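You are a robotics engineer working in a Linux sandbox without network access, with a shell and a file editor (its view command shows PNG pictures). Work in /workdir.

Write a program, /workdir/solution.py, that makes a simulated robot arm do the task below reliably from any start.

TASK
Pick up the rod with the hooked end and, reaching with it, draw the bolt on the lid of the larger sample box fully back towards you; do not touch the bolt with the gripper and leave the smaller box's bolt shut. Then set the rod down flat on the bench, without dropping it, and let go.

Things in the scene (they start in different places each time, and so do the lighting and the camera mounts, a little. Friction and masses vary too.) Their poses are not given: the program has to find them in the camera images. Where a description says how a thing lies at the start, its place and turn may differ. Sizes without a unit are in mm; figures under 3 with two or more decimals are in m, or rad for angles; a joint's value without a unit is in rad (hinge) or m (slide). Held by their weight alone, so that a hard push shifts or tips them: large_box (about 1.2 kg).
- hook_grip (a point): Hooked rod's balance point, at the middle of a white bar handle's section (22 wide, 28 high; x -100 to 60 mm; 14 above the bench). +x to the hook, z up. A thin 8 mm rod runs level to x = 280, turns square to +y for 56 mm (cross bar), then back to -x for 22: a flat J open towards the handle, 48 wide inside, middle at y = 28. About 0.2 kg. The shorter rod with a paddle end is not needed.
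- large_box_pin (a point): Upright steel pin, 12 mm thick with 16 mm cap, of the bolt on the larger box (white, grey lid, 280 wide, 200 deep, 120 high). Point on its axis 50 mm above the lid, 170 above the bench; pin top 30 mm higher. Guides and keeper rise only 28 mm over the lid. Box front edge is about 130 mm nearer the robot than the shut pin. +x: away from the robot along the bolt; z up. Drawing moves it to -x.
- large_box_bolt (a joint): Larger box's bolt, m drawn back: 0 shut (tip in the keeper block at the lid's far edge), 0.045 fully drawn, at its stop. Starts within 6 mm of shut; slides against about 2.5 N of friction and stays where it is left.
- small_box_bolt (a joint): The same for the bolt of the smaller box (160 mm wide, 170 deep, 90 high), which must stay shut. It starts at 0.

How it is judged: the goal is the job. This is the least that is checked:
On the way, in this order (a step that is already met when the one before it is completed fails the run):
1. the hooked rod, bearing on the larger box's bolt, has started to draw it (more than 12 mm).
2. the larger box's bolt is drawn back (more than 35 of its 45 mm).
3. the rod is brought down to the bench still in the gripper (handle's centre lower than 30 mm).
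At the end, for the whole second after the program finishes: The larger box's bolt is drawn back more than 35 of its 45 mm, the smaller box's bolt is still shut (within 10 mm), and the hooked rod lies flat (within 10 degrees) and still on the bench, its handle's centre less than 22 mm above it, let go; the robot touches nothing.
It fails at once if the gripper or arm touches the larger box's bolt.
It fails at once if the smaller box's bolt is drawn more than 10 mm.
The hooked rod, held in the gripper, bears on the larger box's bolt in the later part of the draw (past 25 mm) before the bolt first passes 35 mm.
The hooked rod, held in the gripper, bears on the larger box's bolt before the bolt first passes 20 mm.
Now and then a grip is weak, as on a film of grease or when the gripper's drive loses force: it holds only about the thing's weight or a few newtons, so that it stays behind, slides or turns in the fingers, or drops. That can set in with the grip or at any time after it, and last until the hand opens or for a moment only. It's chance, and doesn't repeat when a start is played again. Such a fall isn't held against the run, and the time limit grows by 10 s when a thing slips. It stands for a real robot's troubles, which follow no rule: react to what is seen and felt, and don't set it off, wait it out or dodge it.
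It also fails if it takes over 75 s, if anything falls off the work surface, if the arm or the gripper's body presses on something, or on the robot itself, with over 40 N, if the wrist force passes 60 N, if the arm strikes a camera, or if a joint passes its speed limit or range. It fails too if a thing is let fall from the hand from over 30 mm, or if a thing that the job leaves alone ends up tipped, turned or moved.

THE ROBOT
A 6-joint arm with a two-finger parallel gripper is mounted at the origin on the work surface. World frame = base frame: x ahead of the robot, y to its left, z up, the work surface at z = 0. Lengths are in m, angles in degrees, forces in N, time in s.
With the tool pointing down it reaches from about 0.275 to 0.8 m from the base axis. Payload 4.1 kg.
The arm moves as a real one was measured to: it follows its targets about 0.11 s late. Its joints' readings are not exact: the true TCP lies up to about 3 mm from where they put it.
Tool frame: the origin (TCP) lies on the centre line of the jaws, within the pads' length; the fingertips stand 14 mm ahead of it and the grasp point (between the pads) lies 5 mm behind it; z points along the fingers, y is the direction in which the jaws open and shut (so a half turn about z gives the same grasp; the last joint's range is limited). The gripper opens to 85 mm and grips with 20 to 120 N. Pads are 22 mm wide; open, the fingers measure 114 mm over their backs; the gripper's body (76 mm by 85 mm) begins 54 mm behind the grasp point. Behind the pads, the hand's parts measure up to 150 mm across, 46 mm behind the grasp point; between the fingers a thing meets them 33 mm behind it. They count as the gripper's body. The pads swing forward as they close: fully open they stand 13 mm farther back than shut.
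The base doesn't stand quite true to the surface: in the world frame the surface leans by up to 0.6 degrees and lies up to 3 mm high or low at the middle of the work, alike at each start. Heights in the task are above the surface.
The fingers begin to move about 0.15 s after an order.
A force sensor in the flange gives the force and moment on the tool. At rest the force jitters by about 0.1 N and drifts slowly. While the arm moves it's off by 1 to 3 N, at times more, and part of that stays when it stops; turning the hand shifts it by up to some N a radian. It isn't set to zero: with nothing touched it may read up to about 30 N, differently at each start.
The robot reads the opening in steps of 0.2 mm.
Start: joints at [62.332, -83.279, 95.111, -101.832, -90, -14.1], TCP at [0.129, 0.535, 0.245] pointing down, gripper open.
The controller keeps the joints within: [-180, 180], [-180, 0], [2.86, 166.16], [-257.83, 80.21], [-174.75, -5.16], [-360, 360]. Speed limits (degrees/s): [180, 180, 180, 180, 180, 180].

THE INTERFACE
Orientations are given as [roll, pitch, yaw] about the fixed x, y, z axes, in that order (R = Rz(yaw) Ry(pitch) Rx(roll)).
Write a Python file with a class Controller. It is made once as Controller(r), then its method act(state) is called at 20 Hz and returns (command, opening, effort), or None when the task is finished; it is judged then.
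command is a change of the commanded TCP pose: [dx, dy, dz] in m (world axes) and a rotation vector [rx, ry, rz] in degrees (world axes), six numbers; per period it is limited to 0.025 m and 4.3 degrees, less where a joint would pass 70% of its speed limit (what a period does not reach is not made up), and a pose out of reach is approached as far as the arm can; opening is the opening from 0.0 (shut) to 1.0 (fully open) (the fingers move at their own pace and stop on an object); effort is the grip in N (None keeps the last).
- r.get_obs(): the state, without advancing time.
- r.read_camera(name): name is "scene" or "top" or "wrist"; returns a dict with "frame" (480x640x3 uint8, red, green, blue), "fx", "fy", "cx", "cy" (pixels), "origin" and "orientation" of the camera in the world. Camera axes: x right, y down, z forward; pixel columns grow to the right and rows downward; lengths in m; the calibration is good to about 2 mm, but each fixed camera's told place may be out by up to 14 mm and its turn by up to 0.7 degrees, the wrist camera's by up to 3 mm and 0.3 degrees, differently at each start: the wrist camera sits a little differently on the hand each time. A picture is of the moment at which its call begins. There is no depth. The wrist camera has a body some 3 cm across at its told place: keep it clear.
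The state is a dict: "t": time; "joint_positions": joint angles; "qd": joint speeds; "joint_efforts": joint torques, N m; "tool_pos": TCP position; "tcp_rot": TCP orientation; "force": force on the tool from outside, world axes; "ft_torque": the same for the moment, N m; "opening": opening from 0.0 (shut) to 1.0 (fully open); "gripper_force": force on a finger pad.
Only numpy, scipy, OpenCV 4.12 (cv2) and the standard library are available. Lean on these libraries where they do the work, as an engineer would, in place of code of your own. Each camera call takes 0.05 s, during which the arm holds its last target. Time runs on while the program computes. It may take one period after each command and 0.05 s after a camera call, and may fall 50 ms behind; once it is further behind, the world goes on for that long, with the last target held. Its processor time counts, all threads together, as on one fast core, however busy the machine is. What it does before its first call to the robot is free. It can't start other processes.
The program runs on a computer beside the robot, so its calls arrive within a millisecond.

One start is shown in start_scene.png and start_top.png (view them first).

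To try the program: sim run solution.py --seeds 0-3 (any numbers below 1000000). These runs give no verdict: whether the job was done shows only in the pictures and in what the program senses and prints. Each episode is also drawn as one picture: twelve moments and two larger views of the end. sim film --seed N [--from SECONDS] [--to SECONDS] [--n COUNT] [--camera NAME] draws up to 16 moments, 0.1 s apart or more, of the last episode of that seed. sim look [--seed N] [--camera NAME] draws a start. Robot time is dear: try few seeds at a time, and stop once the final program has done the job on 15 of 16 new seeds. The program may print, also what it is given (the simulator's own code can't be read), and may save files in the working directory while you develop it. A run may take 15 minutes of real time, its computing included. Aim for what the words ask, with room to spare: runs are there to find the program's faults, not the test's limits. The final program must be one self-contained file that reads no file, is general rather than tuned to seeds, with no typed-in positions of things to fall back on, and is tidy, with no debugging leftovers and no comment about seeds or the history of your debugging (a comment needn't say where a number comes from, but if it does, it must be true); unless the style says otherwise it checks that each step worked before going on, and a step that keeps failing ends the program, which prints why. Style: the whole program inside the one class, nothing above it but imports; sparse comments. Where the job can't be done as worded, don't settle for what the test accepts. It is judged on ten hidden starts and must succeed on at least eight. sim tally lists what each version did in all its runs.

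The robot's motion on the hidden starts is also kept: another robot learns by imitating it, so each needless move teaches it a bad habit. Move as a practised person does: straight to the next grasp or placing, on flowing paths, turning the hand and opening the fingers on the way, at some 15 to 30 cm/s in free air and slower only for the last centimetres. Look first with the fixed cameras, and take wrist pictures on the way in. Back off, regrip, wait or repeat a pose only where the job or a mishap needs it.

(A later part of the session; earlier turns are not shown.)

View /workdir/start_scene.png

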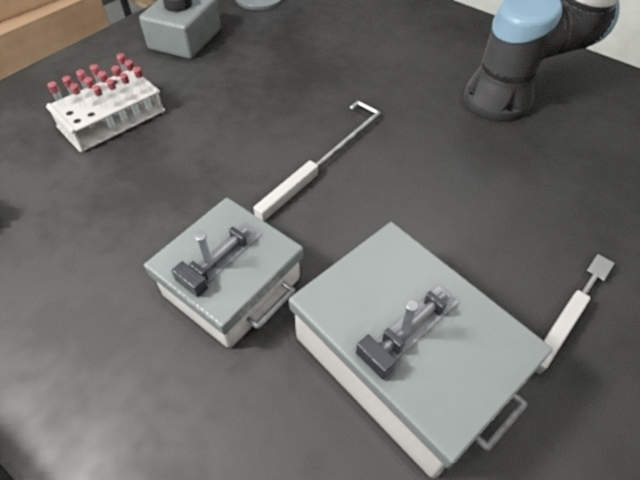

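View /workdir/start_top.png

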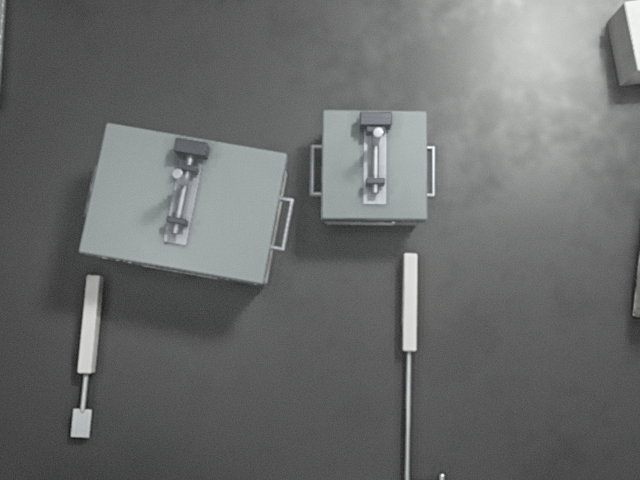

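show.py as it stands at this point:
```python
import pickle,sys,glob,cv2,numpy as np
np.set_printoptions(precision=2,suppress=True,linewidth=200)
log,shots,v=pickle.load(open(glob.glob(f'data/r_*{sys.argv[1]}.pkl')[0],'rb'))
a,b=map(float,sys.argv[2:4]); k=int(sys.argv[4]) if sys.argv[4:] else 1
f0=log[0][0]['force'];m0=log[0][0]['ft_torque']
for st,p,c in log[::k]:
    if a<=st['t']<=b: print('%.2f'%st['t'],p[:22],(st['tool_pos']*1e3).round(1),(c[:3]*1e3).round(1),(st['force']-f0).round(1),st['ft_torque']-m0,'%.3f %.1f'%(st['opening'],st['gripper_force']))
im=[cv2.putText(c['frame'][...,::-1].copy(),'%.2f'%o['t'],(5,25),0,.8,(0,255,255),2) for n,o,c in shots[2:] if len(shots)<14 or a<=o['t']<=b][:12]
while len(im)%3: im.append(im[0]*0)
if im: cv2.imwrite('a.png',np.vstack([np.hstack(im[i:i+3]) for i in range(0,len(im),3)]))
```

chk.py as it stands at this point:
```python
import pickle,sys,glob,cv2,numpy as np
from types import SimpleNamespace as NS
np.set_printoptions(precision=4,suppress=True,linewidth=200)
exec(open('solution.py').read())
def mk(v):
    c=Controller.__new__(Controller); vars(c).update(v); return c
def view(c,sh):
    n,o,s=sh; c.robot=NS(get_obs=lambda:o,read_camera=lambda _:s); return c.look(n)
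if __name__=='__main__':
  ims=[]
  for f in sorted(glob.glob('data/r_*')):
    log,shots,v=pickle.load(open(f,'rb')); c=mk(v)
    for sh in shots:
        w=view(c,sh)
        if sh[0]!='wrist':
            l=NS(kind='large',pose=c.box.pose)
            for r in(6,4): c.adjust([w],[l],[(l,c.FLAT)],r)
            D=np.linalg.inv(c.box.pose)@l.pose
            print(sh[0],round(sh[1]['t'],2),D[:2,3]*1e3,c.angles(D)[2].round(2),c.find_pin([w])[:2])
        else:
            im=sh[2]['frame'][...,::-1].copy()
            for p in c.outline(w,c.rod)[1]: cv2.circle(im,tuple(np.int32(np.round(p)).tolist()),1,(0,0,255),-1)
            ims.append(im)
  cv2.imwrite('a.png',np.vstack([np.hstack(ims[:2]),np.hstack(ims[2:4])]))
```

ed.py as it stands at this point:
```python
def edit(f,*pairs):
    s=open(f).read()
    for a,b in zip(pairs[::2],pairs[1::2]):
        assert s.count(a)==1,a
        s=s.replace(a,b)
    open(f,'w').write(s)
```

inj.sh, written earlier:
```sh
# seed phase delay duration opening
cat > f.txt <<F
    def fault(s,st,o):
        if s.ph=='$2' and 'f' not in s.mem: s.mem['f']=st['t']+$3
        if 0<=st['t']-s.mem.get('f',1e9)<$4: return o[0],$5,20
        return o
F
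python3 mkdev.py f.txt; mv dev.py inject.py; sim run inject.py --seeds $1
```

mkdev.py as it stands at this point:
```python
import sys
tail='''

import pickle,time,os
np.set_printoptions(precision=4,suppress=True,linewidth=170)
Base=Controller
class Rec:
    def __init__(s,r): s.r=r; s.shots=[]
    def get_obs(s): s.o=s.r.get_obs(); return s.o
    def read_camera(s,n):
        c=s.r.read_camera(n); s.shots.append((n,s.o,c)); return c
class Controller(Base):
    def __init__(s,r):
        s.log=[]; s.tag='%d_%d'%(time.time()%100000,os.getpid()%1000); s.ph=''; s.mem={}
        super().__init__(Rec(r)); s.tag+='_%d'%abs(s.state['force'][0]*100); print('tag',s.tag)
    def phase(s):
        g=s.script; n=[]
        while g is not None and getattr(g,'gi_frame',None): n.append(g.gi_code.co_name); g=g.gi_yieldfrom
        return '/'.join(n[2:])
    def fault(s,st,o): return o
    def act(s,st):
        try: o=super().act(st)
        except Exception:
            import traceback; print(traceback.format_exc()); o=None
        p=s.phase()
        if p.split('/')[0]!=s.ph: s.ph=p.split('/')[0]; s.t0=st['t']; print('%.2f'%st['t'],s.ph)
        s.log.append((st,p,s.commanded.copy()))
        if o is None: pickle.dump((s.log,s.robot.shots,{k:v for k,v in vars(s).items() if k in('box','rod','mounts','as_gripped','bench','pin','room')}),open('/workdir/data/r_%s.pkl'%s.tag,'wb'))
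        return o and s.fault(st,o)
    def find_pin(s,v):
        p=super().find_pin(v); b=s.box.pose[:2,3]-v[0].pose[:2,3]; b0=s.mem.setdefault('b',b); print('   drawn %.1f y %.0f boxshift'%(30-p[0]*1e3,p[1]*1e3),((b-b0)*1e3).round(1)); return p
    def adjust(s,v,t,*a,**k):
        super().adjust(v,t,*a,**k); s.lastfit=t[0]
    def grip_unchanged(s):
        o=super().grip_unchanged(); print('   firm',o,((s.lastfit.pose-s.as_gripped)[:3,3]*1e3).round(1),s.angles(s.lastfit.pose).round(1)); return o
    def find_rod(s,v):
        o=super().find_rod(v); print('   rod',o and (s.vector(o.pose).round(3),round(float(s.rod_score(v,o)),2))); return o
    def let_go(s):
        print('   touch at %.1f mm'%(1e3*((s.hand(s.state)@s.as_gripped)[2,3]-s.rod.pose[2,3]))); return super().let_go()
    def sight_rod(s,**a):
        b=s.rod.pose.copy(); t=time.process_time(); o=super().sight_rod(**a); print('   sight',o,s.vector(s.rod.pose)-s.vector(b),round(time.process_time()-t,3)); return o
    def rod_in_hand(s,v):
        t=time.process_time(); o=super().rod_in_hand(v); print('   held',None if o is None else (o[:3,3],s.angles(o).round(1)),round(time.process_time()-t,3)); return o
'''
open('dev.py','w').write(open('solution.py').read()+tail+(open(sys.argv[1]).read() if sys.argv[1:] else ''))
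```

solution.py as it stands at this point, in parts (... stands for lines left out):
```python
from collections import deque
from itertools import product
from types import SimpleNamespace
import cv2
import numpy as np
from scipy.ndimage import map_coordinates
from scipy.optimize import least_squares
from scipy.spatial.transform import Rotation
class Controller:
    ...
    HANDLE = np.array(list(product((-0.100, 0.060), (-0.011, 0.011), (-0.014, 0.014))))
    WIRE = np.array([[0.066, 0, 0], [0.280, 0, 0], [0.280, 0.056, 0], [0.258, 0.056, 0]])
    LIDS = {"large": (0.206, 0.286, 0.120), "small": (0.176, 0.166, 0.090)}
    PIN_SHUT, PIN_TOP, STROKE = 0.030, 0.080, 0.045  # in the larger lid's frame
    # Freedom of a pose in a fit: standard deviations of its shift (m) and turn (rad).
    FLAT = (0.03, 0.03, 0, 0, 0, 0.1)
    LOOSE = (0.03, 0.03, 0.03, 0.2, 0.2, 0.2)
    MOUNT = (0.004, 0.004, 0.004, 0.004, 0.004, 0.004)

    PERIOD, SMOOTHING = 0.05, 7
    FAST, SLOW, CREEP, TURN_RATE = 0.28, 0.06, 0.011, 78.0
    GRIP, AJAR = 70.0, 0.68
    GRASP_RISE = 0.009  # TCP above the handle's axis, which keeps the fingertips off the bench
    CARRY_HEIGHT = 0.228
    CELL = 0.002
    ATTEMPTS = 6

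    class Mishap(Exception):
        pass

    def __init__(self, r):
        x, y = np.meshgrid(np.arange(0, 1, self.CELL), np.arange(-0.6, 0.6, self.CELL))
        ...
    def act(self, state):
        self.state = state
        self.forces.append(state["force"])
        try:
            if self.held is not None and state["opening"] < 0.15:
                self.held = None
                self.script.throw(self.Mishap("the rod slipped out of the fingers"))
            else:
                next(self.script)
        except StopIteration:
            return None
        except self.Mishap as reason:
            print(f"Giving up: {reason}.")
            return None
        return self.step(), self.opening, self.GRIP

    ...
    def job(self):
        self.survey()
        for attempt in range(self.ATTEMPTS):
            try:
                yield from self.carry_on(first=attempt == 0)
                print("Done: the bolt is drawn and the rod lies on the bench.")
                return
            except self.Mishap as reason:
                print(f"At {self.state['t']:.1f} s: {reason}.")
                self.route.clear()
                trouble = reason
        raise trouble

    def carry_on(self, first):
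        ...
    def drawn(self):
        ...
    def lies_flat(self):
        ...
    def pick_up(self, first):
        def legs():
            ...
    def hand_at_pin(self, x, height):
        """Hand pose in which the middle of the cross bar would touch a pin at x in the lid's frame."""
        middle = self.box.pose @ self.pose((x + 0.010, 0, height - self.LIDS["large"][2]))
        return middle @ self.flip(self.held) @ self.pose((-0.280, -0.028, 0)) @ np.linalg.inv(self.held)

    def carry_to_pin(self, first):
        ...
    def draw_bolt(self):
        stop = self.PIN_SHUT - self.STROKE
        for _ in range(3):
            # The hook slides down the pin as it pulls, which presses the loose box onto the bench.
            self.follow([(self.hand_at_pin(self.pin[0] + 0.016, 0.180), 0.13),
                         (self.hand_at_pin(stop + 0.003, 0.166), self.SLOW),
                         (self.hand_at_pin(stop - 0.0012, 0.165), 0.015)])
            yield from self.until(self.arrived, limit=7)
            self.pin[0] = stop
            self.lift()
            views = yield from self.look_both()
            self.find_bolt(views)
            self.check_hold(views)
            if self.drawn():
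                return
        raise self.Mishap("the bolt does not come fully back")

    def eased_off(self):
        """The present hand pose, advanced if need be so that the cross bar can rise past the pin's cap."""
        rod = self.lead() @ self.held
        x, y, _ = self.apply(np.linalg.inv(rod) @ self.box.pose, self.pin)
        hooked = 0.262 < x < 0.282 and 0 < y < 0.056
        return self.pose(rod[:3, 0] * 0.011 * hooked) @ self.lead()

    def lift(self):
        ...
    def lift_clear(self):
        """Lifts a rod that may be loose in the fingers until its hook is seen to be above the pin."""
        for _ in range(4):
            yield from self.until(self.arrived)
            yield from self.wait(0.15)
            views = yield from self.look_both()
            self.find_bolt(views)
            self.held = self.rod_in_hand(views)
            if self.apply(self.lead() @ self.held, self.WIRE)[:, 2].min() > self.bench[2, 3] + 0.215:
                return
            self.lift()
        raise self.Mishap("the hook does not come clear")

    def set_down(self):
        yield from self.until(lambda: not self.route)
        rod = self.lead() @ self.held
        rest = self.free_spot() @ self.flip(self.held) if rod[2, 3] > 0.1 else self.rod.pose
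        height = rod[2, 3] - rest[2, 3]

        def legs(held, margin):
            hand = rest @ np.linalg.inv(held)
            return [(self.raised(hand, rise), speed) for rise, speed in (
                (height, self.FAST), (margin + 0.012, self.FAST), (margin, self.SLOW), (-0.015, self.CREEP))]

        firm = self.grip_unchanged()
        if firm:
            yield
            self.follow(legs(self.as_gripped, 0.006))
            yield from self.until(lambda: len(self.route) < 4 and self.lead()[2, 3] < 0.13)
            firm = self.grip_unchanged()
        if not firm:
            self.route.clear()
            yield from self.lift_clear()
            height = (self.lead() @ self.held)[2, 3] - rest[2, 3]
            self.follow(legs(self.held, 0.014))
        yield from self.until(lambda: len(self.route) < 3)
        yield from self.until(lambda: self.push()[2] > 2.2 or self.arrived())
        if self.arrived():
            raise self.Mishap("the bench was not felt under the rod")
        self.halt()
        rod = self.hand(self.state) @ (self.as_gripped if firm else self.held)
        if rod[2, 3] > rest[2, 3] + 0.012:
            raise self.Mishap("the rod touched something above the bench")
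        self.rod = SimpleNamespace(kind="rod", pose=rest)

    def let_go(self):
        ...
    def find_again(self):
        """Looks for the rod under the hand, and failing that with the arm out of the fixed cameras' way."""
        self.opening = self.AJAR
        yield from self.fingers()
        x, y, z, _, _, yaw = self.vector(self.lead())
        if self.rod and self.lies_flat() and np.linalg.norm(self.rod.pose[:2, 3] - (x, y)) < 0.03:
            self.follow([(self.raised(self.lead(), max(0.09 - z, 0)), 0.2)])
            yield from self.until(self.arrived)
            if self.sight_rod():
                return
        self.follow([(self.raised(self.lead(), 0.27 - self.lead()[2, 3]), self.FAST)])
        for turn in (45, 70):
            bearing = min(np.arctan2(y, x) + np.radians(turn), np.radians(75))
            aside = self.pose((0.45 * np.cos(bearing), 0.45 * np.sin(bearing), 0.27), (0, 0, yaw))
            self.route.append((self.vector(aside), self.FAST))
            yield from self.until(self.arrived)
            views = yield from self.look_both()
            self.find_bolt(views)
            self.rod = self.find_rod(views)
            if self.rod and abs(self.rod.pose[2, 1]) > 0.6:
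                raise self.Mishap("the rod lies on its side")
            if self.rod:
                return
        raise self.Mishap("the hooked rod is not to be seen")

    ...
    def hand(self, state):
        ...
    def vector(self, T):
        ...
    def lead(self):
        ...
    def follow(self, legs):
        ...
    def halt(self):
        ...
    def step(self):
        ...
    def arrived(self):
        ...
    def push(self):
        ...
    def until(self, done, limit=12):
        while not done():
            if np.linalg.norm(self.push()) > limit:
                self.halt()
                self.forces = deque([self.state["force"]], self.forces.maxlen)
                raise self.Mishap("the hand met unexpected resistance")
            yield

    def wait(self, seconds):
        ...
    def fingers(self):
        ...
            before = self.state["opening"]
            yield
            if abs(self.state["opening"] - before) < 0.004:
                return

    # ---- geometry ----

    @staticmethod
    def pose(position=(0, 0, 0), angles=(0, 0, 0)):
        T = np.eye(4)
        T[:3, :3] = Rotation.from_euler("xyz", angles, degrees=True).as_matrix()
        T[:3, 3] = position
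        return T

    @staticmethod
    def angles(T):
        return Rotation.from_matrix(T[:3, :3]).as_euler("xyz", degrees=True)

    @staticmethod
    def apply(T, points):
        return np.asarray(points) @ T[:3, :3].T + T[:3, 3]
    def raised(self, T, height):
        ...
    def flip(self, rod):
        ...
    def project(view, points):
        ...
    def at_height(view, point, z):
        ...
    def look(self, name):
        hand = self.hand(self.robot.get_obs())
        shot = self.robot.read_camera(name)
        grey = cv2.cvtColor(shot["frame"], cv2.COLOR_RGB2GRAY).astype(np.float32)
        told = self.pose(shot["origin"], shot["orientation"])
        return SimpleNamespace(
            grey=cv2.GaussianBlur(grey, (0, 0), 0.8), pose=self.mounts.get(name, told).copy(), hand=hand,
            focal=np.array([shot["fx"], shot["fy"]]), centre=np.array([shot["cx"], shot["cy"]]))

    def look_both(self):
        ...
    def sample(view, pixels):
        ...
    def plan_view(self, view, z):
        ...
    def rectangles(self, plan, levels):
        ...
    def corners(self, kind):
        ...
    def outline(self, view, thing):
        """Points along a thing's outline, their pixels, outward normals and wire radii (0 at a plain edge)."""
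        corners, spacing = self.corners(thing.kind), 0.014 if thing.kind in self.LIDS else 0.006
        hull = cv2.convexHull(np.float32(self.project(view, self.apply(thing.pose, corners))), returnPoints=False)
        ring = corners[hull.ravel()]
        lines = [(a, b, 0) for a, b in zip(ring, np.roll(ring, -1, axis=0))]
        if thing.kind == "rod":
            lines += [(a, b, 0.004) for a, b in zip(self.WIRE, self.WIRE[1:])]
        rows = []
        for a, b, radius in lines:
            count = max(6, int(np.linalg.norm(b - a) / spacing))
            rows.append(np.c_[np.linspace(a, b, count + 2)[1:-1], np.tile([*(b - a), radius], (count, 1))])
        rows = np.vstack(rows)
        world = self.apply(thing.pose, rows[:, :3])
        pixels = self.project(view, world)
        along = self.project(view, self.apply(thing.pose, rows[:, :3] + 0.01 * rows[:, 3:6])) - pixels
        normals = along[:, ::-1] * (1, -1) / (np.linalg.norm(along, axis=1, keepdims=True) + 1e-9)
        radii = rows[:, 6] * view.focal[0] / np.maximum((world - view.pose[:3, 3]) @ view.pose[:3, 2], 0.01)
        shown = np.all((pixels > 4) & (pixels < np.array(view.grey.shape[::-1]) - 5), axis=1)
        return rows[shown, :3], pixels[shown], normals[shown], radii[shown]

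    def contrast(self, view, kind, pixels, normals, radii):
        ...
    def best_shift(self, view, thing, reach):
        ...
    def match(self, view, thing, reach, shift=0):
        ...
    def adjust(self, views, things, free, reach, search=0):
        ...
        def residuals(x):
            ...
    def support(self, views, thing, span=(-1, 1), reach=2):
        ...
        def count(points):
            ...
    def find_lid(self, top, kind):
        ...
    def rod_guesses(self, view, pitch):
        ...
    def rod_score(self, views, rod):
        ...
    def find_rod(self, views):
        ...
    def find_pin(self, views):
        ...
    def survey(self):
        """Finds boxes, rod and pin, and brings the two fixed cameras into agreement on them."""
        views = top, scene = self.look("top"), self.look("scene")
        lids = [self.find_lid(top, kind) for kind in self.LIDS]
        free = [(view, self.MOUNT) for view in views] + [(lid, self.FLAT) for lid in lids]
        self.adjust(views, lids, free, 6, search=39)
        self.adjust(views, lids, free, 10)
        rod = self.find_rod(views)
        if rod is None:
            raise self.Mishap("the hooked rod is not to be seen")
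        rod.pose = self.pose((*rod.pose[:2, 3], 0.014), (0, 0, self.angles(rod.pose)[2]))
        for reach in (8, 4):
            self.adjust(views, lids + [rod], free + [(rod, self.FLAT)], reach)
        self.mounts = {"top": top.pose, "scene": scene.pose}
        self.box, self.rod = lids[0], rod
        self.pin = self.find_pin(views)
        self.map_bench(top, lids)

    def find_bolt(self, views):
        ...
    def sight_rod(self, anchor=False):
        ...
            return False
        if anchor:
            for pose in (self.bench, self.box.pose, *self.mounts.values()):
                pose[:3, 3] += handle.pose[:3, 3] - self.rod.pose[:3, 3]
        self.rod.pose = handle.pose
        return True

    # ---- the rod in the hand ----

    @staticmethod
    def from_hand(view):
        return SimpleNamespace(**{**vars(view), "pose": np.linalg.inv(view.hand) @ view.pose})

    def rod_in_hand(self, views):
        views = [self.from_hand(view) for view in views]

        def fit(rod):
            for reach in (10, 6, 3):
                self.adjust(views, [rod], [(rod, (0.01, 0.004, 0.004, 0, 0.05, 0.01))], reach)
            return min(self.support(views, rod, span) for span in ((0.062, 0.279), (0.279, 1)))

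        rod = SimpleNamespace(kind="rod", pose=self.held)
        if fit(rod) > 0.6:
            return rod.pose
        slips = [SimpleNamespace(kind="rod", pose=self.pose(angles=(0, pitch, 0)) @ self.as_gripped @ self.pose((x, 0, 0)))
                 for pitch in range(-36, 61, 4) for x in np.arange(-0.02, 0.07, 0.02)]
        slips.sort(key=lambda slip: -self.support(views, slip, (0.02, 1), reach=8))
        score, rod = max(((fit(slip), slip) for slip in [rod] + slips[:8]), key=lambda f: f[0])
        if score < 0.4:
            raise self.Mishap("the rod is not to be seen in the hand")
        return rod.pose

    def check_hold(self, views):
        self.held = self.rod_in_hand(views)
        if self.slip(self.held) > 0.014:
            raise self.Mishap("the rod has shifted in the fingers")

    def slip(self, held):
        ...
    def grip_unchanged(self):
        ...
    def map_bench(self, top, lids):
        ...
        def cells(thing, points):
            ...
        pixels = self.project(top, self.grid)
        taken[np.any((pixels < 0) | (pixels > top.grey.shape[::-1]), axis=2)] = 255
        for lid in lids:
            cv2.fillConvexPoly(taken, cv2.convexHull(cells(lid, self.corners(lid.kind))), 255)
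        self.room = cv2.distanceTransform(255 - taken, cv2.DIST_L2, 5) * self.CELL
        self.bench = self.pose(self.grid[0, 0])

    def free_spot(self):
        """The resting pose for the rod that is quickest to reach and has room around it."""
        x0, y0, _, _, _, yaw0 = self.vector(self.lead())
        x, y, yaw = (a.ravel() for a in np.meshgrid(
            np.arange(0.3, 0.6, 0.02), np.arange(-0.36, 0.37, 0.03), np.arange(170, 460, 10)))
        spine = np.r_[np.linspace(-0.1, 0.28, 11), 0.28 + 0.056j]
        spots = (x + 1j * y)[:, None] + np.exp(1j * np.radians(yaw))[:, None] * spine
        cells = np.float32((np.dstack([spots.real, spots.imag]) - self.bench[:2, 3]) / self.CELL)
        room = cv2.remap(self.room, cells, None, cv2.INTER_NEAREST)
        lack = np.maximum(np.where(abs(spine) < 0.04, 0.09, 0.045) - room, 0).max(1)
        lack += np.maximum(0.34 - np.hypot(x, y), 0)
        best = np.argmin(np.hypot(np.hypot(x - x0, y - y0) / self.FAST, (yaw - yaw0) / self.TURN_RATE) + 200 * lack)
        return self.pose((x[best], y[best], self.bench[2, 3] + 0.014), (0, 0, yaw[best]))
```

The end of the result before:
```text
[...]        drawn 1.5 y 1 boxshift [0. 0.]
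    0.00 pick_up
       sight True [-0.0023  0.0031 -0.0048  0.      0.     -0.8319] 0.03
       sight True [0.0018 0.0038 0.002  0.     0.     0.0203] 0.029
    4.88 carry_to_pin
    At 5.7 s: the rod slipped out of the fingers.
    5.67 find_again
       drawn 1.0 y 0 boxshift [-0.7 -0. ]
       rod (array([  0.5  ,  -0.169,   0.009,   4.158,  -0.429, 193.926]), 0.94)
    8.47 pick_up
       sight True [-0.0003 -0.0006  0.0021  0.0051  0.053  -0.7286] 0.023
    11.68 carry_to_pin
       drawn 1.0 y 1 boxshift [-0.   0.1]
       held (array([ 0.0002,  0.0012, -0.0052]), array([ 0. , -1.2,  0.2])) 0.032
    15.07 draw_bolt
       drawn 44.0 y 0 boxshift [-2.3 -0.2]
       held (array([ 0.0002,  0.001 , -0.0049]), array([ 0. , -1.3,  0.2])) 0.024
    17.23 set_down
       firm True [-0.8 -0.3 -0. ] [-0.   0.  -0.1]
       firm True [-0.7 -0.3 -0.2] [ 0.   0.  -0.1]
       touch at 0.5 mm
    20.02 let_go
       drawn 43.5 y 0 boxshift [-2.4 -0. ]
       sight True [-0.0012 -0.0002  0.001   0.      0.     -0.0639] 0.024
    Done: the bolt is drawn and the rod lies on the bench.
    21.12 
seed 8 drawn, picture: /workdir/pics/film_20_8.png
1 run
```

```bash
cd /workdir; python3 show.py 886_23 15.5 17.5; python3 show.py 650_325 6.4 7.1; python3 - <<'E'
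from chk import *
ims=[]
for tag,ts in(('30_609',(7.2,7.45)),('30_609',(17.9,19.2)),('650_325',(8.8,9.7))):
    log,shots,v=pickle.load(open(glob.glob(f'data/r_*{tag}.pkl')[0],'rb')); c=mk(v)
    print([(s[0][0],round(s[1]['t'],2)) for s in shots])
    ims+=[s[2]['frame'][...,::-1] for s in shots if s[0]!='wrist' and s[1]['t']>ts[0]][:2]
cv2.imwrite('a.png',np.vstack([np.hstack(ims[::2]),np.hstack(ims[1::2])]))
E
```

View /workdir/a.png

```text
15.53 draw_bolt/until [479.5 156.3 214.9] [478.6 156.  196.4] [7.8 3.4 0. ] [ 0.03 -0.27  0.13] 0.244 67.6
15.57 draw_bolt/until [479.3 156.2 208.9] [477.7 155.9 191.5] [ 7.9  3.9 -1.6] [ 0.04 -0.28  0.14] 0.244 67.6
15.62 draw_bolt/until [479.  156.1 202.8] [476.4 155.7 187.5] [ 8.8  3.7 -0.9] [ 0.03 -0.3   0.14] 0.244 67.6
15.68 draw_bolt/until [478.4 156.  197.2] [474.7 155.6 184.3] [ 9.1  3.9 -1.6] [ 0.04 -0.31  0.14] 0.244 67.6
15.72 draw_bolt/until [477.4 155.9 192.4] [472.6 155.4 181.9] [ 9.   2.8 -1.6] [ 0.04 -0.32  0.14] 0.244 67.6
15.78 draw_bolt/until [476.1 155.7 188.2] [470.1 155.1 180.3] [ 9.3  2.4 -2.9] [ 0.03 -0.33  0.14] 0.244 67.6
15.82 draw_bolt/until [474.4 155.5 184.9] [467.2 154.9 179.6] [ 8.2  2.5 -1.7] [ 0.04 -0.33  0.13] 0.244 67.6
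15.88 draw_bolt/until [472.3 155.3 182.4] [464.3 154.6 178.9] [ 9.2  3.  -1.8] [ 0.04 -0.33  0.14] 0.244 67.6
15.93 draw_bolt/until [469.9 155.1 180.8] [461.4 154.4 178.1] [ 8.9  3.  -2.1] [ 0.04 -0.32  0.14] 0.244 67.6
15.97 draw_bolt/until [467.2 154.9 179.7] [458.5 154.2 177.4] [ 8.5  2.8 -2.4] [ 0.04 -0.29  0.15] 0.244 67.6
16.02 draw_bolt/until [464.4 154.7 178.8] [455.6 153.9 176.7] [ 8.5  2.7 -1.9] [ 0.05 -0.29  0.14] 0.244 67.6
16.07 draw_bolt/until [461.6 154.4 178.1] [452.7 153.7 176. ] [11.4  3.1 -1.8] [ 0.15 -1.07  0.13] 0.244 67.6
16.12 draw_bolt/until [458.9 154.2 177.5] [449.8 153.4 175.3] [11.3  4.  -1.6] [ 0.21 -1.11  0.14] 0.244 67.6
16.18 draw_bolt/until [456.1 154.  176.8] [446.9 153.2 174.6] [11.5  3.8 -1.6] [ 0.26 -1.15  0.18] 0.244 67.6
16.23 draw_bolt/until [453.2 153.7 176.1] [444.  152.9 173.8] [11.4  3.4 -1. ] [ 0.23 -1.18  0.15] 0.244 67.6
16.27 draw_bolt/until [450.3 153.5 175.4] [441.1 152.7 173.1] [11.4  3.7 -1.3] [ 0.2  -1.21  0.13] 0.244 67.6
16.32 draw_bolt/until [447.4 153.2 174.7] [438.2 152.5 172.4] [11.6  3.1 -0.8] [ 0.18 -1.22  0.11] 0.244 67.6
16.38 draw_bolt/until [444.5 153.  174. ] [435.3 152.2 171.7] [11.6  3.9 -1. ] [ 0.17 -1.23  0.09] 0.244 67.6
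16.43 draw_bolt/until [441.6 152.7 173.3] [432.4 152.  171. ] [10.9  3.6 -1.9] [ 0.15 -1.23  0.07] 0.244 67.6
16.48 draw_bolt/until [438.7 152.5 172.6] [429.6 151.7 170.3] [11.2  4.2 -1.2] [ 0.15 -1.23  0.07] 0.244 67.6
16.52 draw_bolt/until [435.8 152.2 171.9] [427.1 151.5 169.7] [11.2  3.7 -1.4] [ 0.14 -1.23  0.06] 0.244 67.6
16.57 draw_bolt/until [432.9 152.  171.2] [425.  151.4 169.2] [11.   3.  -1.2] [ 0.14 -1.21  0.05] 0.244 67.6
16.62 draw_bolt/until [430.2 151.8 170.5] [423.1 151.2 168.7] [11.1  3.3 -1.4] [ 0.13 -1.19  0.06] 0.244 67.6
16.68 draw_bolt/until [427.8 151.6 169.9] [421.6 151.1 168.3] [10.9  3.  -1.1] [ 0.12 -1.18  0.05] 0.244 67.6
16.73 draw_bolt/until [425.6 151.4 169.4] [420.4 151.  168. ] [11.2  3.6 -0.8] [ 0.12 -1.15  0.05] 0.244 67.6
16.77 draw_bolt/until [423.7 151.2 168.9] [419.5 150.9 167.8] [10.9  3.9 -0.9] [ 0.13 -1.14  0.05] 0.244 67.6
16.82 draw_bolt/until [422.2 151.1 168.5] [419.  150.9 167.7] [10.9  3.3 -1.1] [ 0.12 -1.12  0.05] 0.244 67.6
16.88 draw_bolt/until [421.  151.  168.2] [418.5 150.8 167.6] [10.9  3.4 -1.3] [ 0.12 -1.1   0.06] 0.244 67.6
16.93 draw_bolt/until [420.1 150.9 168. ] [418.2 150.8 167.5] [12.1  3.4 -0.9] [ 0.14 -1.35  0.05] 0.244 67.6
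16.98 draw_bolt/until [419.4 150.9 167.9] [417.9 150.8 167.5] [11.2  3.4 -1.2] [ 0.15 -1.19  0.06] 0.244 67.6
17.02 draw_bolt/until [418.9 150.8 167.7] [417.8 150.8 167.4] [11.2  3.1 -1. ] [ 0.15 -1.24  0.06] 0.244 67.6
17.07 draw_bolt/until [418.5 150.8 167.7] [417.7 150.8 167.4] [11.5  3.4 -1. ] [ 0.15 -1.24  0.06] 0.244 67.6
17.12 draw_bolt/look_both [418.3 150.8 167.6] [418.1 150.8 167.6] [11.5  3.9 -1.1] [ 0.15 -1.25  0.07] 0.244 67.6
17.23 set_down/until [418.1 150.8 167.5] [418.9 150.9 167.8] [11.3  3.6 -1. ] [ 0.15 -1.24  0.07] 0.244 67.6
17.32 set_down/until [418.2 150.8 167.6] [420.1 151.  168.3] [10.1  3.3 -1.4] [ 0.09 -0.83  0.07] 0.244 67.6
17.38 set_down/until [418.4 150.8 167.6] [421.7 151.1 169. ] [ 8.8  3.3 -1.7] [ 0.04 -0.41  0.11] 0.244 67.6
17.43 set_down/until [419.  150.9 167.8] [423.3 151.2 171. ] [ 8.3  3.1 -1.6] [ 0.03 -0.24  0.15] 0.244 67.6
17.48 set_down/until [420.2 151.  168.3] [424.8 151.4 174.2] [ 8.   2.6 -2.4] [ 0.03 -0.27  0.15] 0.244 67.6
6.44 carry_to_pin/until [ 495.1 -179.   232.2] [ 496.1 -177.   234.9] [ 0.4  0.5 -1.4] [0.03 0.   0.01] 0.240 70.3
6.49 carry_to_pin/until [ 495.4 -178.3  233.7] [ 496.5 -176.4  234.9] [-0.2  1.   1. ] [-0.01 -0.    0.01] 0.310 0.0
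6.54 carry_to_pin/until [ 495.8 -177.7  234.5] [ 496.8 -175.7  234.9] [-0.2  0.6 -0.4] [0.   0.   0.02] 0.329 0.0
6.59 carry_to_pin/until [ 496.1 -177.1  234.7] [ 497.2 -175.1  234.9] [-0.1  0.2  0. ] [0.01 0.01 0.04] 0.329 0.0
6.64 carry_to_pin/until [ 496.4 -176.4  234.8] [ 497.5 -174.5  234.9] [0.8 0.3 0.8] [0.   0.02 0.04] 0.329 0.0
6.69 carry_to_pin/until [ 496.8 -175.8  234.9] [ 497.8 -173.8  234.9] [-0.6  0.6 -0.5] [0.01 0.02 0.05] 0.329 0.0
6.74 carry_to_pin/until [ 497.1 -175.2  234.9] [ 498.2 -173.2  234.9] [-1.9 -0.4  0. ] [0.   0.03 0.06] 0.329 0.0
6.79 carry_to_pin/until [ 497.5 -174.5  234.9] [ 498.5 -172.6  234.9] [-1.2 -0.2  0.2] [0.01 0.03 0.07] 0.329 0.0
6.84 carry_to_pin/until [ 497.8 -173.9  234.9] [ 498.9 -171.9  234.9] [-0.9  0.2 -0.3] [0.01 0.03 0.06] 0.329 0.0
6.89 carry_to_pin/until [ 498.2 -173.3  234.9] [ 499.2 -171.3  234.9] [-1.   0.8 -0.6] [0.01 0.03 0.09] 0.260 0.0
6.94 carry_to_pin/until [ 498.5 -172.6  234.9] [ 499.6 -170.7  234.9] [-1.9  0.   0.3] [-0.01  0.04  0.09] 0.174 0.0
6.99 find_again/fingers/wai [ 498.8 -172.   234.9] [ 499.9 -170.1  234.9] [-1.8  0.4  0.4] [0.01 0.04 0.09] 0.087 0.0
7.04 find_again/fingers/wai [ 499.2 -171.4  234.9] [ 500.1 -169.7  234.9] [-2.3  1.5  0.6] [0.01 0.04 0.1 ] 0.009 0.0
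7.09 find_again/fingers/wai [ 499.5 -170.8  234.9] [ 500.3 -169.3  234.9] [-2.3  1.1 -0.3] [0.02 0.04 0.1 ] 0.000 0.0
[('t', 0.0), ('s', 0.05), ('w', 2.76), ('w', 3.41), ('t', 7.26), ('s', 7.36), ('t', 7.66), ('s', 7.76), ('w', 7.81), ('w', 8.91), ('t', 10.86), ('s', 10.96), ('w', 11.01), ('w', 11.36), ('w', 11.96), ('t', 14.71), ('s', 14.81), ('t', 19.06), ('s', 19.16), ('t', 20.56), ('s', 20.66), ('t', 21.56), ('s', 21.66)]
[('t', 0.0), ('s', 0.05), ('w', 2.76), ('w', 3.41), ('t', 7.26), ('s', 7.36), ('t', 7.66), ('s', 7.76), ('w', 7.81), ('w', 8.91), ('t', 10.86), ('s', 10.96), ('w', 11.01), ('w', 11.36), ('w', 11.96), ('t', 14.71), ('s', 14.81), ('t', 19.06), ('s', 19.16), ('t', 20.56), ('s', 20.66), ('t', 21.56), ('s', 21.66)]
[('t', 0.0), ('s', 0.05), ('w', 2.99), ('w', 3.64), ('w', 7.69), ('t', 9.54), ('s', 9.64), ('t', 11.61), ('s', 11.71), ('t', 12.52), ('s', 12.62), ('t', 13.05), ('s', 13.15), ('t', 13.6), ('s', 13.7)]
```

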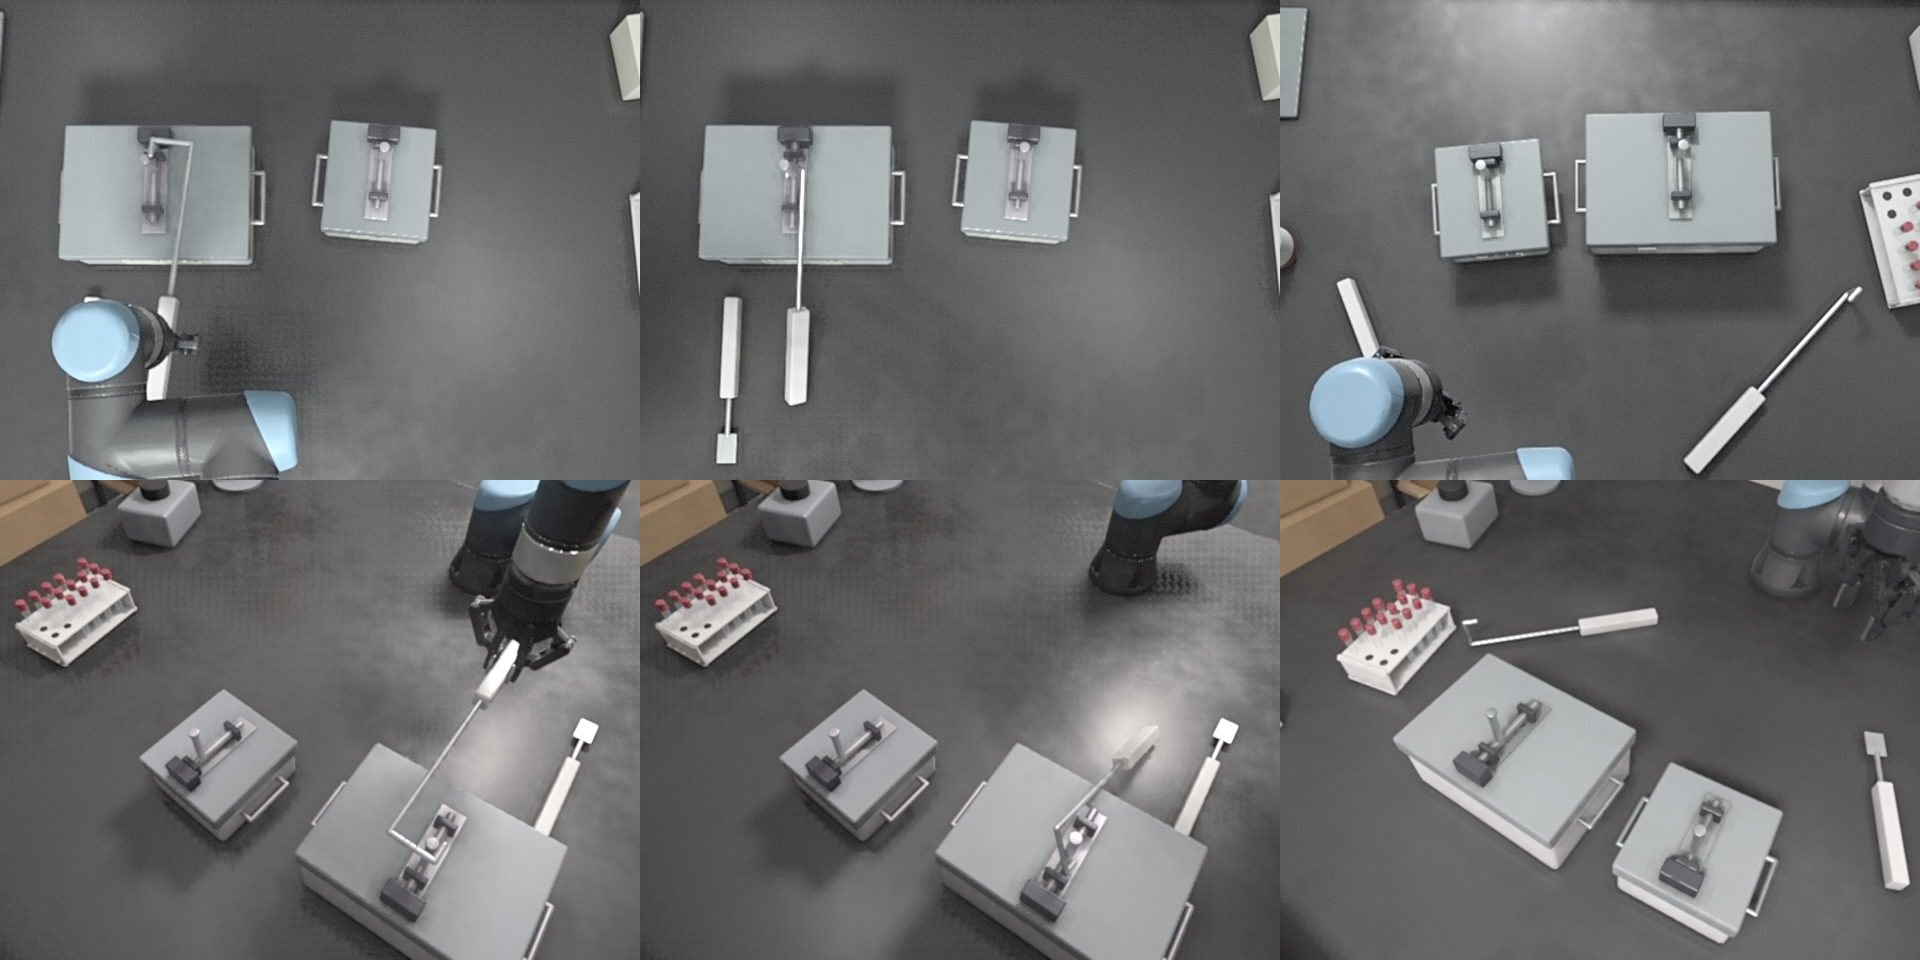

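```bash
cd /workdir; cp solution.py v1.bak; cat > job.txt <<'E'
    # ---- the job ----

    def job(self):
        self.survey()
        trouble = self.Mishap("the rod does not come to lie flat")
        for attempt in range(self.ATTEMPTS):
            try:
                yield from self.carry_on(first=attempt == 0)
                if self.drawn() and not self.overturned():
                    print("Done: the bolt is drawn and the rod lies on the bench.")
                    return
            except self.Mishap as reason:
                print(f"At {self.state['t']:.1f} s: {reason}.")
                self.route.clear()
                trouble = reason
        raise trouble

    def carry_on(self, first):
        """One grip's worth of the job. A rod still held after a mishap is laid down for a fresh grip."""
        if self.held is not None:
            yield from self.lift_clear()
        else:
            if self.rod is None:
                yield from self.find_again()
            yield from self.pick_up(first)
            if self.by_shaft or (self.drawn() and self.leaning()):
                self.lift()
            elif self.drawn():
                self.follow([(self.raised(self.lead(), 0.04), 0.15)])
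            else:
                yield from self.carry_to_pin(first)
                yield from self.draw_bolt()
        yield from self.set_down()
        yield from self.let_go()

    def drawn(self):
        return self.PIN_SHUT - self.pin[0] > self.STROKE - 0.0035

    def overturned(self):
        return abs(self.angles(self.rod.pose)[0]) > 30

    def leaning(self):
        return abs(self.angles(self.rod.pose)[1]) > 3

    def over_rod(self, height):
        return self.pose(self.rod.pose[:3, 3], self.angles(self.rod.pose) * (0, 1, 1)) @ self.pose((0, 0, height))

    def grasp_legs(self):
        if self.by_shaft:
            # The round shaft can be taken with the hand tilted against the coming quarter turn.
            tilt = np.copysign(22, self.angles(self.rod.pose)[0])
            grasp = self.over_rod(0) @ self.pose((0.078, 0, 0), (tilt, 0, 0))
            legs = (0.05, 0.2), (0.016, self.SLOW), (0.006, self.CREEP)
        else:
            grasp = self.rod.pose
            legs = (self.GRASP_RISE + 0.015, 0.2), (self.GRASP_RISE, self.SLOW)
        return [(grasp @ self.pose((0, 0, back)), speed) for back, speed in legs]

    def pick_up(self, first):
        self.by_shaft = self.overturned()
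        self.opening = self.AJAR
        if self.state["gripper_force"] > 1:
            yield from self.fingers()
        if first:
            self.follow([(self.over_rod(0.14), self.FAST)])
            yield from self.until(lambda: np.linalg.norm(self.state["tool_pos"] - self.rod.pose[:3, 3]) < 0.21)
            self.sight_rod(anchor=True)
        descent = self.grasp_legs()
        self.follow([(self.over_rod(0.14 if first else 0.11), self.FAST)] + descent)
        yield from self.until(lambda: len(self.route) <= len(descent))
        yield from self.wait(0.35 if first else 0.25)
        self.confirm_rod(anchor=first)
        self.follow(self.grasp_legs())
        if self.by_shaft:
            self.opening = self.NARROW
            yield from self.touch_down()
        else:
            yield from self.until(lambda: not self.route)
            yield from self.wait(0.15)
        self.opening = 0.0
        yield from self.until(self.arrived, limit=25)
        yield from self.fingers()
        self.grip_width = self.state["opening"]
        if abs(self.grip_width * 0.085 - (0.007 if self.by_shaft else 0.021)) > 0.004:
            raise self.Mishap("the fingers did not close squarely on the rod")
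        held = np.linalg.inv(self.hand(self.state)) @ self.rod.pose
        self.held = self.as_gripped = self.pose(held[:3, 3] * (1, 0, 1), (self.angles(held)[0], 0, 0))

    def hand_at_pin(self, x, height):
        """Hand pose in which the middle of the cross bar would touch a pin at x in the lid's frame."""
        rod = self.box.pose @ self.pose((x - 0.270, -0.028, height - self.LIDS["large"][2]))
        return rod @ np.linalg.inv(self.held)

    def carry_to_pin(self, first):
        hand, hover = self.eased_off(), self.hand_at_pin(self.pin[0] + 0.018, self.CARRY_HEIGHT)
        start, end = self.vector(hand), self.vector(hover)
        # After a mishap the rod may lie close to things, so it rises fully before it swings.
        high = start + (0.35 if first else 0) * (end - start)
        self.follow([(self.raised(hand, 0.004), self.SLOW), (self.raised(hand, 0.11), 0.22),
                     (self.pose((*high[:2], end[2]), high[3:]), self.FAST), (hover, self.FAST)])
        yield from self.until(lambda: not self.route)
        yield from self.wait(0.15)
        yield from self.check_hook()

    def draw_bolt(self):
        stop = self.PIN_SHUT - self.STROKE
        for _ in range(3):
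            # The hook slides down the pin as it pulls, which presses the loose box onto the bench.
            self.follow([(self.hand_at_pin(self.pin[0] + 0.016, 0.180), 0.13),
                         (self.hand_at_pin(stop + 0.003, 0.166), self.SLOW),
                         (self.hand_at_pin(stop - 0.001, 0.165), 0.015)])
            yield from self.until(self.arrived, limit=7)
            self.pin[0] = stop
            self.lift()
            yield
            yield from self.check_hook()
            if self.drawn():
                return
        raise self.Mishap("the bolt does not come fully back")

    def check_hook(self):
        """Measures pin and hook in the same pictures, so that the cameras' errors cancel."""
        views = yield from self.look_both()
        self.find_bolt(views)
        held = self.hook_in_hand(views)
        if held is not None:
            self.held = held
        elif not self.grip_unchanged():
            raise self.Mishap("the rod has shifted in the fingers")

    def eased_off(self):
        """The present hand pose, advanced if need be so that the cross bar can rise past the pin's cap."""
        rod = self.lead() @ self.held
        x, y, _ = self.apply(np.linalg.inv(rod) @ self.box.pose, self.pin)
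        hooked = 0.258 < x < 0.282 and 0 < y < 0.056
        return self.pose(rod[:3, 0] * 0.011 * hooked) @ self.lead()

    def lift(self):
        hand = self.eased_off()
        lowest = self.apply(hand @ self.held, self.WIRE)[:, 2].min()
        rise = max(self.bench[2, 3] + self.CARRY_HEIGHT - lowest, 0.004)
        self.follow([(self.raised(hand, 0.004), self.SLOW), (self.raised(hand, rise), 0.18)])

    def lift_clear(self):
        """Lifts a rod that may be loose in the fingers until its hook is seen to be above the pin."""
        for _ in range(4):
            yield from self.until(self.arrived)
            yield from self.wait(0.15)
            views = yield from self.look_both()
            self.find_bolt(views)
            self.held = self.as_gripped if self.grip_unchanged() else self.slipped_rod(views)
            if self.apply(self.lead() @ self.held, self.WIRE)[:, 2].min() > self.bench[2, 3] + 0.215:
                return
            self.lift()
        raise self.Mishap("the hook does not come clear")

    def set_down(self):
        # An overturned rod is set on an edge, past its balance, and settles a quarter turn nearer upright.
        roll = self.angles(self.as_gripped)[0]
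        side = np.sign(roll) * self.by_shaft
        face = 90 * side * (abs(roll) > 85)
        on_edge = side * max(abs(roll) - 52, abs(face))
        yield from self.until(lambda: not self.route)
        spot = self.free_spot(side) if self.lead()[2, 3] > 0.1 else self.over_rod(0)
        rest = self.resting(spot, on_edge)

        def legs(held, margin):
            height = (self.lead() @ held)[2, 3] - rest[2, 3]
            return [(self.raised(rest @ np.linalg.inv(held), rise), speed) for rise, speed in (
                (height, self.FAST), (margin + 0.012, self.FAST), (margin, self.SLOW), (-0.015, self.CREEP))]

        firm = self.grip_unchanged()
        if firm:
            self.held = self.as_gripped
            yield
            self.follow(legs(self.held, 0.012 if self.by_shaft else 0.006))
            yield from self.until(lambda: len(self.route) < 4 and self.lead()[2, 3] < 0.13)
            firm = self.grip_unchanged()
        if not firm:
            self.route.clear()
            yield from self.lift_clear()
            self.follow(legs(self.held, 0.014))
        self.rod.pose = self.resting(spot, face)
        if not (yield from self.touch_down()):
            raise self.Mishap("the bench was not felt under the rod")
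        if (self.lead() @ self.held)[2, 3] > rest[2, 3] + 0.012:
            raise self.Mishap("the rod touched something above the bench")

    def touch_down(self):
        yield from self.until(lambda: len(self.route) < 3)
        yield from self.until(lambda: self.push()[2] > 2.2 or self.arrived())
        touched = not self.arrived()
        self.halt()
        return touched

    def let_go(self):
        self.held, self.opening = None, 0.15 if self.by_shaft else self.AJAR
        yield from self.wait(0.3)
        self.forces.clear()
        self.follow([(self.lead() @ self.pose((0, 0, 0.03)), 0.15), (self.over_rod(0.095), 0.2)])
        yield from self.wait(0.35)
        self.opening = self.AJAR
        yield from self.until(self.arrived)
        self.find_bolt((yield from self.look_both()))
        self.confirm_rod()

    def confirm_rod(self, anchor=False):
        if not self.sight_rod(anchor):
            self.rod = None
            self.halt()
            raise self.Mishap("the handle does not lie under the hand")

    def find_again(self):
        """Takes the arm out of the fixed cameras' way and looks for the rod."""
        self.opening = self.AJAR
        x, y, z, _, _, yaw = self.vector(self.lead())
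        self.follow([(self.raised(self.lead(), max(0.27 - z, 0)), self.FAST)])
        for turn in (45, 70):
            bearing = min(np.arctan2(y, x) + np.radians(turn), np.radians(62))
            aside = self.pose((0.45 * np.cos(bearing), 0.45 * np.sin(bearing), 0.27), (0, 0, yaw))
            self.route.append((self.vector(aside), self.FAST))
            yield from self.until(self.arrived)
            views = yield from self.look_both()
            self.find_bolt(views)
            self.rod = self.find_rod(views)
            if self.rod:
                if not self.leaning():
                    self.rod.pose = self.resting(self.rod.pose, 90 * round(self.angles(self.rod.pose)[0] / 90))
                return
        raise self.Mishap("the hooked rod is not to be seen")

E
cat > hand.txt <<'E'
    # ---- the rod in the hand ----

    @staticmethod
    def from_hand(view, part):
        """The view in the hand's frame, limited to the part of the rod that the gripper does not hide."""
        return SimpleNamespace(**{**vars(view), "pose": np.linalg.inv(view.hand) @ view.pose, "part": part})

    def hook_in_hand(self, views):
        """The rod's pose in the hand by the fixed cameras, if the hook is about where it was gripped."""
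        views = [self.from_hand(view, "wire") for view in views]
        rod = SimpleNamespace(kind="rod", pose=self.held)
        for reach in (10, 6, 3):
            self.adjust(views, [rod], [(rod, (0.005, 0.003, 0.003, 0, 0, 0.005))], reach)
        seen = min(self.support(views, rod, span) for span in ((0.062, 0.279), (0.279, 1))) > 0.5
        moved = self.apply(rod.pose, self.WIRE[1]) - self.apply(self.as_gripped, self.WIRE[1])
        return rod.pose if seen and abs(moved).max() < 0.013 else None

    def grip_unchanged(self):
        """Whether the wrist camera still sees the handle where it was gripped."""
        wrist = self.from_hand(self.look("wrist"), "handle" if self.by_shaft else "butt")
        rod = SimpleNamespace(kind="rod", pose=self.as_gripped)
        for reach in (14, 4):
            self.adjust([wrist], [rod], [(rod, (0.004, 0.004, 0.002, 0, 0.01, 0.01))], reach)
        if self.support([wrist], rod) < 0.4:
            return False
        moved = self.apply(rod.pose, self.HANDLE) - self.apply(self.as_gripped, self.HANDLE)
        if self.by_shaft:
            return abs(moved[:, 2]).max() < 0.012
        return self.support([wrist], rod, (-1, -0.099)) > 0.4 and abs(moved[:, [0, 2]]).max() < 0.004

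    def slipped_rod(self, views):
        """The pose in the hand of a rod that has slid or pivoted between the pads."""
        views = [self.from_hand(view, "wire") for view in views] + [self.from_hand(self.look("wrist"), "butt")]
        poses = [self.pose(angles=(0, pitch, 0)) @ self.as_gripped @ self.pose((slide, 0, -0.004))
                 for pitch in range(-40, 61, 4) for slide in np.arange(-0.02, 0.07, 0.02)]
        rods = [SimpleNamespace(kind="rod", pose=pose) for pose in poses + [self.held]]
        rods = sorted(rods, key=lambda rod: -self.support(views, rod, reach=8))[:8]
        for rod, reach in product(rods, (14, 8, 4)):
            self.adjust(views, [rod], [(rod, (0.01, 0.004, 0.004, 0, 0.05, 0.01))], reach)
        best = max(rods, key=lambda rod: self.support(views, rod))
        if self.support(views, best) < 0.35:
            raise self.Mishap("the rod is not to be seen in the hand")
        return best.pose

E
python3 - <<'E'
from ed import edit
s=open('solution.py').read()
def sec(a,b,t):
    global s
    s=s[:s.index('    # ---- '+a)]+t+s[s.index('    # ---- '+b):]
sec('the job','motion',open('job.txt').read()); sec('the rod in','room on',open('hand.txt').read())
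a=s.index('    def flip(');b=s.index('    @staticmethod\n    def project'); s=s[:a]+s[b:]
s=s[:s.index('    def free_spot')]+'''    def free_spot(self, side):
        """The quickest place to reach with room for the rod, and for a hand leaning to its left (1) or right (-1)."""
        x0, y0, _, _, _, yaw0 = self.vector(self.lead())
        x, y, yaw = (a.ravel() for a in np.meshgrid(
            np.arange(0.3, 0.6, 0.02), np.arange(-0.36, 0.37, 0.03), np.arange(170, 460, 10)))
        place, heading = x + 1j * y, np.exp(1j * np.radians(yaw))
        grip = -self.as_gripped[0, 3]
        spine = np.r_[np.linspace(-0.1, 0.28, 11), 0.28 + 0.056j, grip + side * np.array([0.1j, 0.18j])]
        spots = place[:, None] + heading[:, None] * spine
        cells = np.float32((np.dstack([spots.real, spots.imag]) - self.bench[:2, 3]) / self.CELL)
        room = cv2.remap(self.room, cells, None, cv2.INTER_NEAREST)
        lack = np.maximum(np.where(abs(spine - grip) < 0.04, 0.09, 0.05) - room, 0).max(1)
        wrist = place + heading * (grip + side * 0.22j)
        lack += np.maximum(0.34 + 0.08 * abs(side) - abs(wrist), 0)
        best = np.argmin(np.hypot(np.hypot(x - x0, y - y0) / self.FAST, (yaw - yaw0) / self.TURN_RATE) + 200 * lack)
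        return self.pose((x[best], y[best], 0), (0, 0, yaw[best]))

    def resting(self, spot, roll):
        rod = self.pose((*spot[:2, 3], 0), (roll, 0, self.angles(spot)[2]))
        return self.raised(rod, self.bench[2, 3] - self.apply(rod, self.HANDLE)[:, 2].min())
'''
open('solution.py','w').write(s)
edit('solution.py','GRIP, AJAR = 70.0, 0.68','GRIP, AJAR, NARROW = 70.0, 0.68, 0.24','ATTEMPTS = 6','ATTEMPTS = 7',
'''state["opening"] < 0.15:
                self.held = None
''','''state["opening"] < 0.5 * self.grip_width:
                self.held = None
                if state["tool_pos"][2] > 0.11:
                    self.rod = None
''',
'hand=hand,\n            focal','hand=hand,\n            part=None, focal',
'''        corners, spacing = self.corners(thing.kind), 0.014 if thing.kind in self.LIDS else 0.006
''','''        kind = view.part or thing.kind
        corners, spacing = self.corners(kind), 0.014 if kind in self.LIDS else 0.006
''','''        lines = [(a, b, 0) for a, b in zip(ring, np.roll(ring, -1, axis=0))]
        if thing.kind == "rod":''','''        lines = [] if kind == "wire" else [(a, b, 0) for a, b in zip(ring, np.roll(ring, -1, axis=0))]
        if kind in ("rod", "wire"):''',
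'''            if np.linalg.norm(self.push()) > limit:
                self.halt()
                self.forces = deque([self.state["force"]], self.forces.maxlen)
                raise''','''            if np.linalg.norm(self.push()) > limit:
                self.halt()
                yield from self.wait(0.4)
                raise''')
edit('mkdev.py',"def sight_rod(s,**a):","def sight_rod(s,*b_,**a):","sight_rod(**a)","sight_rod(*b_,**a)","def rod_in_hand","def hook_in_hand","super().rod_in_hand","super().hook_in_hand",
"    def let_go(s):","""    def slipped_rod(s,v):
        o=super().slipped_rod(v); print('   slipped',o[:3,3],s.angles(o).round(1)); return o
    def let_go(s):""","'as_gripped',","'as_gripped','by_shaft',")
E
rm job.txt hand.txt; python3 -m pyflakes solution.py 2>&1 | head; bash inj.sh 7 carry_to_pin 1.5 0.4 0.33
```

```text
solution.py:7:1: 'scipy.ndimage.map_coordinates' imported but unused
seed 7: ran (30.98 s, 0.58 s of it while the program computed)
  peaks (forces smoothed over 0.04 s; joint_speed as a share of its limit): {'wrist_N': 18.72, 'joint_speed': 0.44}
  printed:
    tag 88779_6_325
       rod (array([  0.491,  -0.193,   0.011,   3.052,  -1.122, 191.097]), 0.94)
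       drawn 3.0 y 0 boxshift [0. 0.]
    0.00 pick_up
       sight True [-0.0054 -0.0006 -0.0059  0.      0.     -0.2664] 0.027
       sight True [ 0.0015  0.003   0.0033  0.      0.     -0.3967] 0.023
    4.83 carry_to_pin
    At 7.1 s: the rod slipped out of the fingers.
    7.08 find_again
       drawn 3.0 y 0 boxshift [0. 0.]
       rod (array([  0.37 ,  -0.218,   0.009,  90.113,  -0.461, 315.734]), 0.93)
    8.97 pick_up
       sight True [ 0.0022 -0.0004 -0.0016  0.     -2.9014  0.    ] 0.025
    13.03 set_down
       firm False [ 14.3   1.6 -29.6] [68.   0.2 -0.1]
       drawn 3.0 y 0 boxshift [0. 0.]
       firm False [ 14.2   1.6 -29.5] [68.   0.4 -0. ]
       slipped [-0.0822 -0.0043 -0.0097] [68.   1.3  1.1]
       touch at 2.7 mm
    18.28 let_go
       drawn 3.0 y 0 boxshift [ 0. -0.]
       sight True [ 0.0104  0.0029  0.0002  0.      0.     -4.7626] 0.03
    19.88 pick_up
       sight True [-0.      0.0001 -0.0001  0.      0.      0.1053] 0.02
    21.43 carry_to_pin
       drawn 3.5 y 1 boxshift [ 0.1 -0. ]
       held (array([-0.004 ,  0.0005, -0.0088]), array([-0. ,  0. ,  0.8])) 0.016
    23.38 draw_bolt
       drawn 44.5 y 0 boxshift [0. 0.]
       held (array([-0.003 ,  0.0005, -0.0082]), array([-0. ,  0. ,  0.8])) 0.012
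    25.48 set_down
       firm True [ 0.1 -0.1 -1.3] [-0.   0.1 -0. ]
       firm True [ 0.3 -0.  -0.2] [-0.  -0.1 -0.1]
       touch at -0.0 mm
    28.38 let_go
       drawn 44.5 y 0 boxshift [0.  0.1]
       sight True [ 0.0008 -0.0002  0.0005  0.      0.      0.1032] 0.025
    Done: the bolt is drawn and the rod lies on the bench.
    29.58 
seed 7 drawn, picture: /workdir/pics/film_21_7.png
1 run
```

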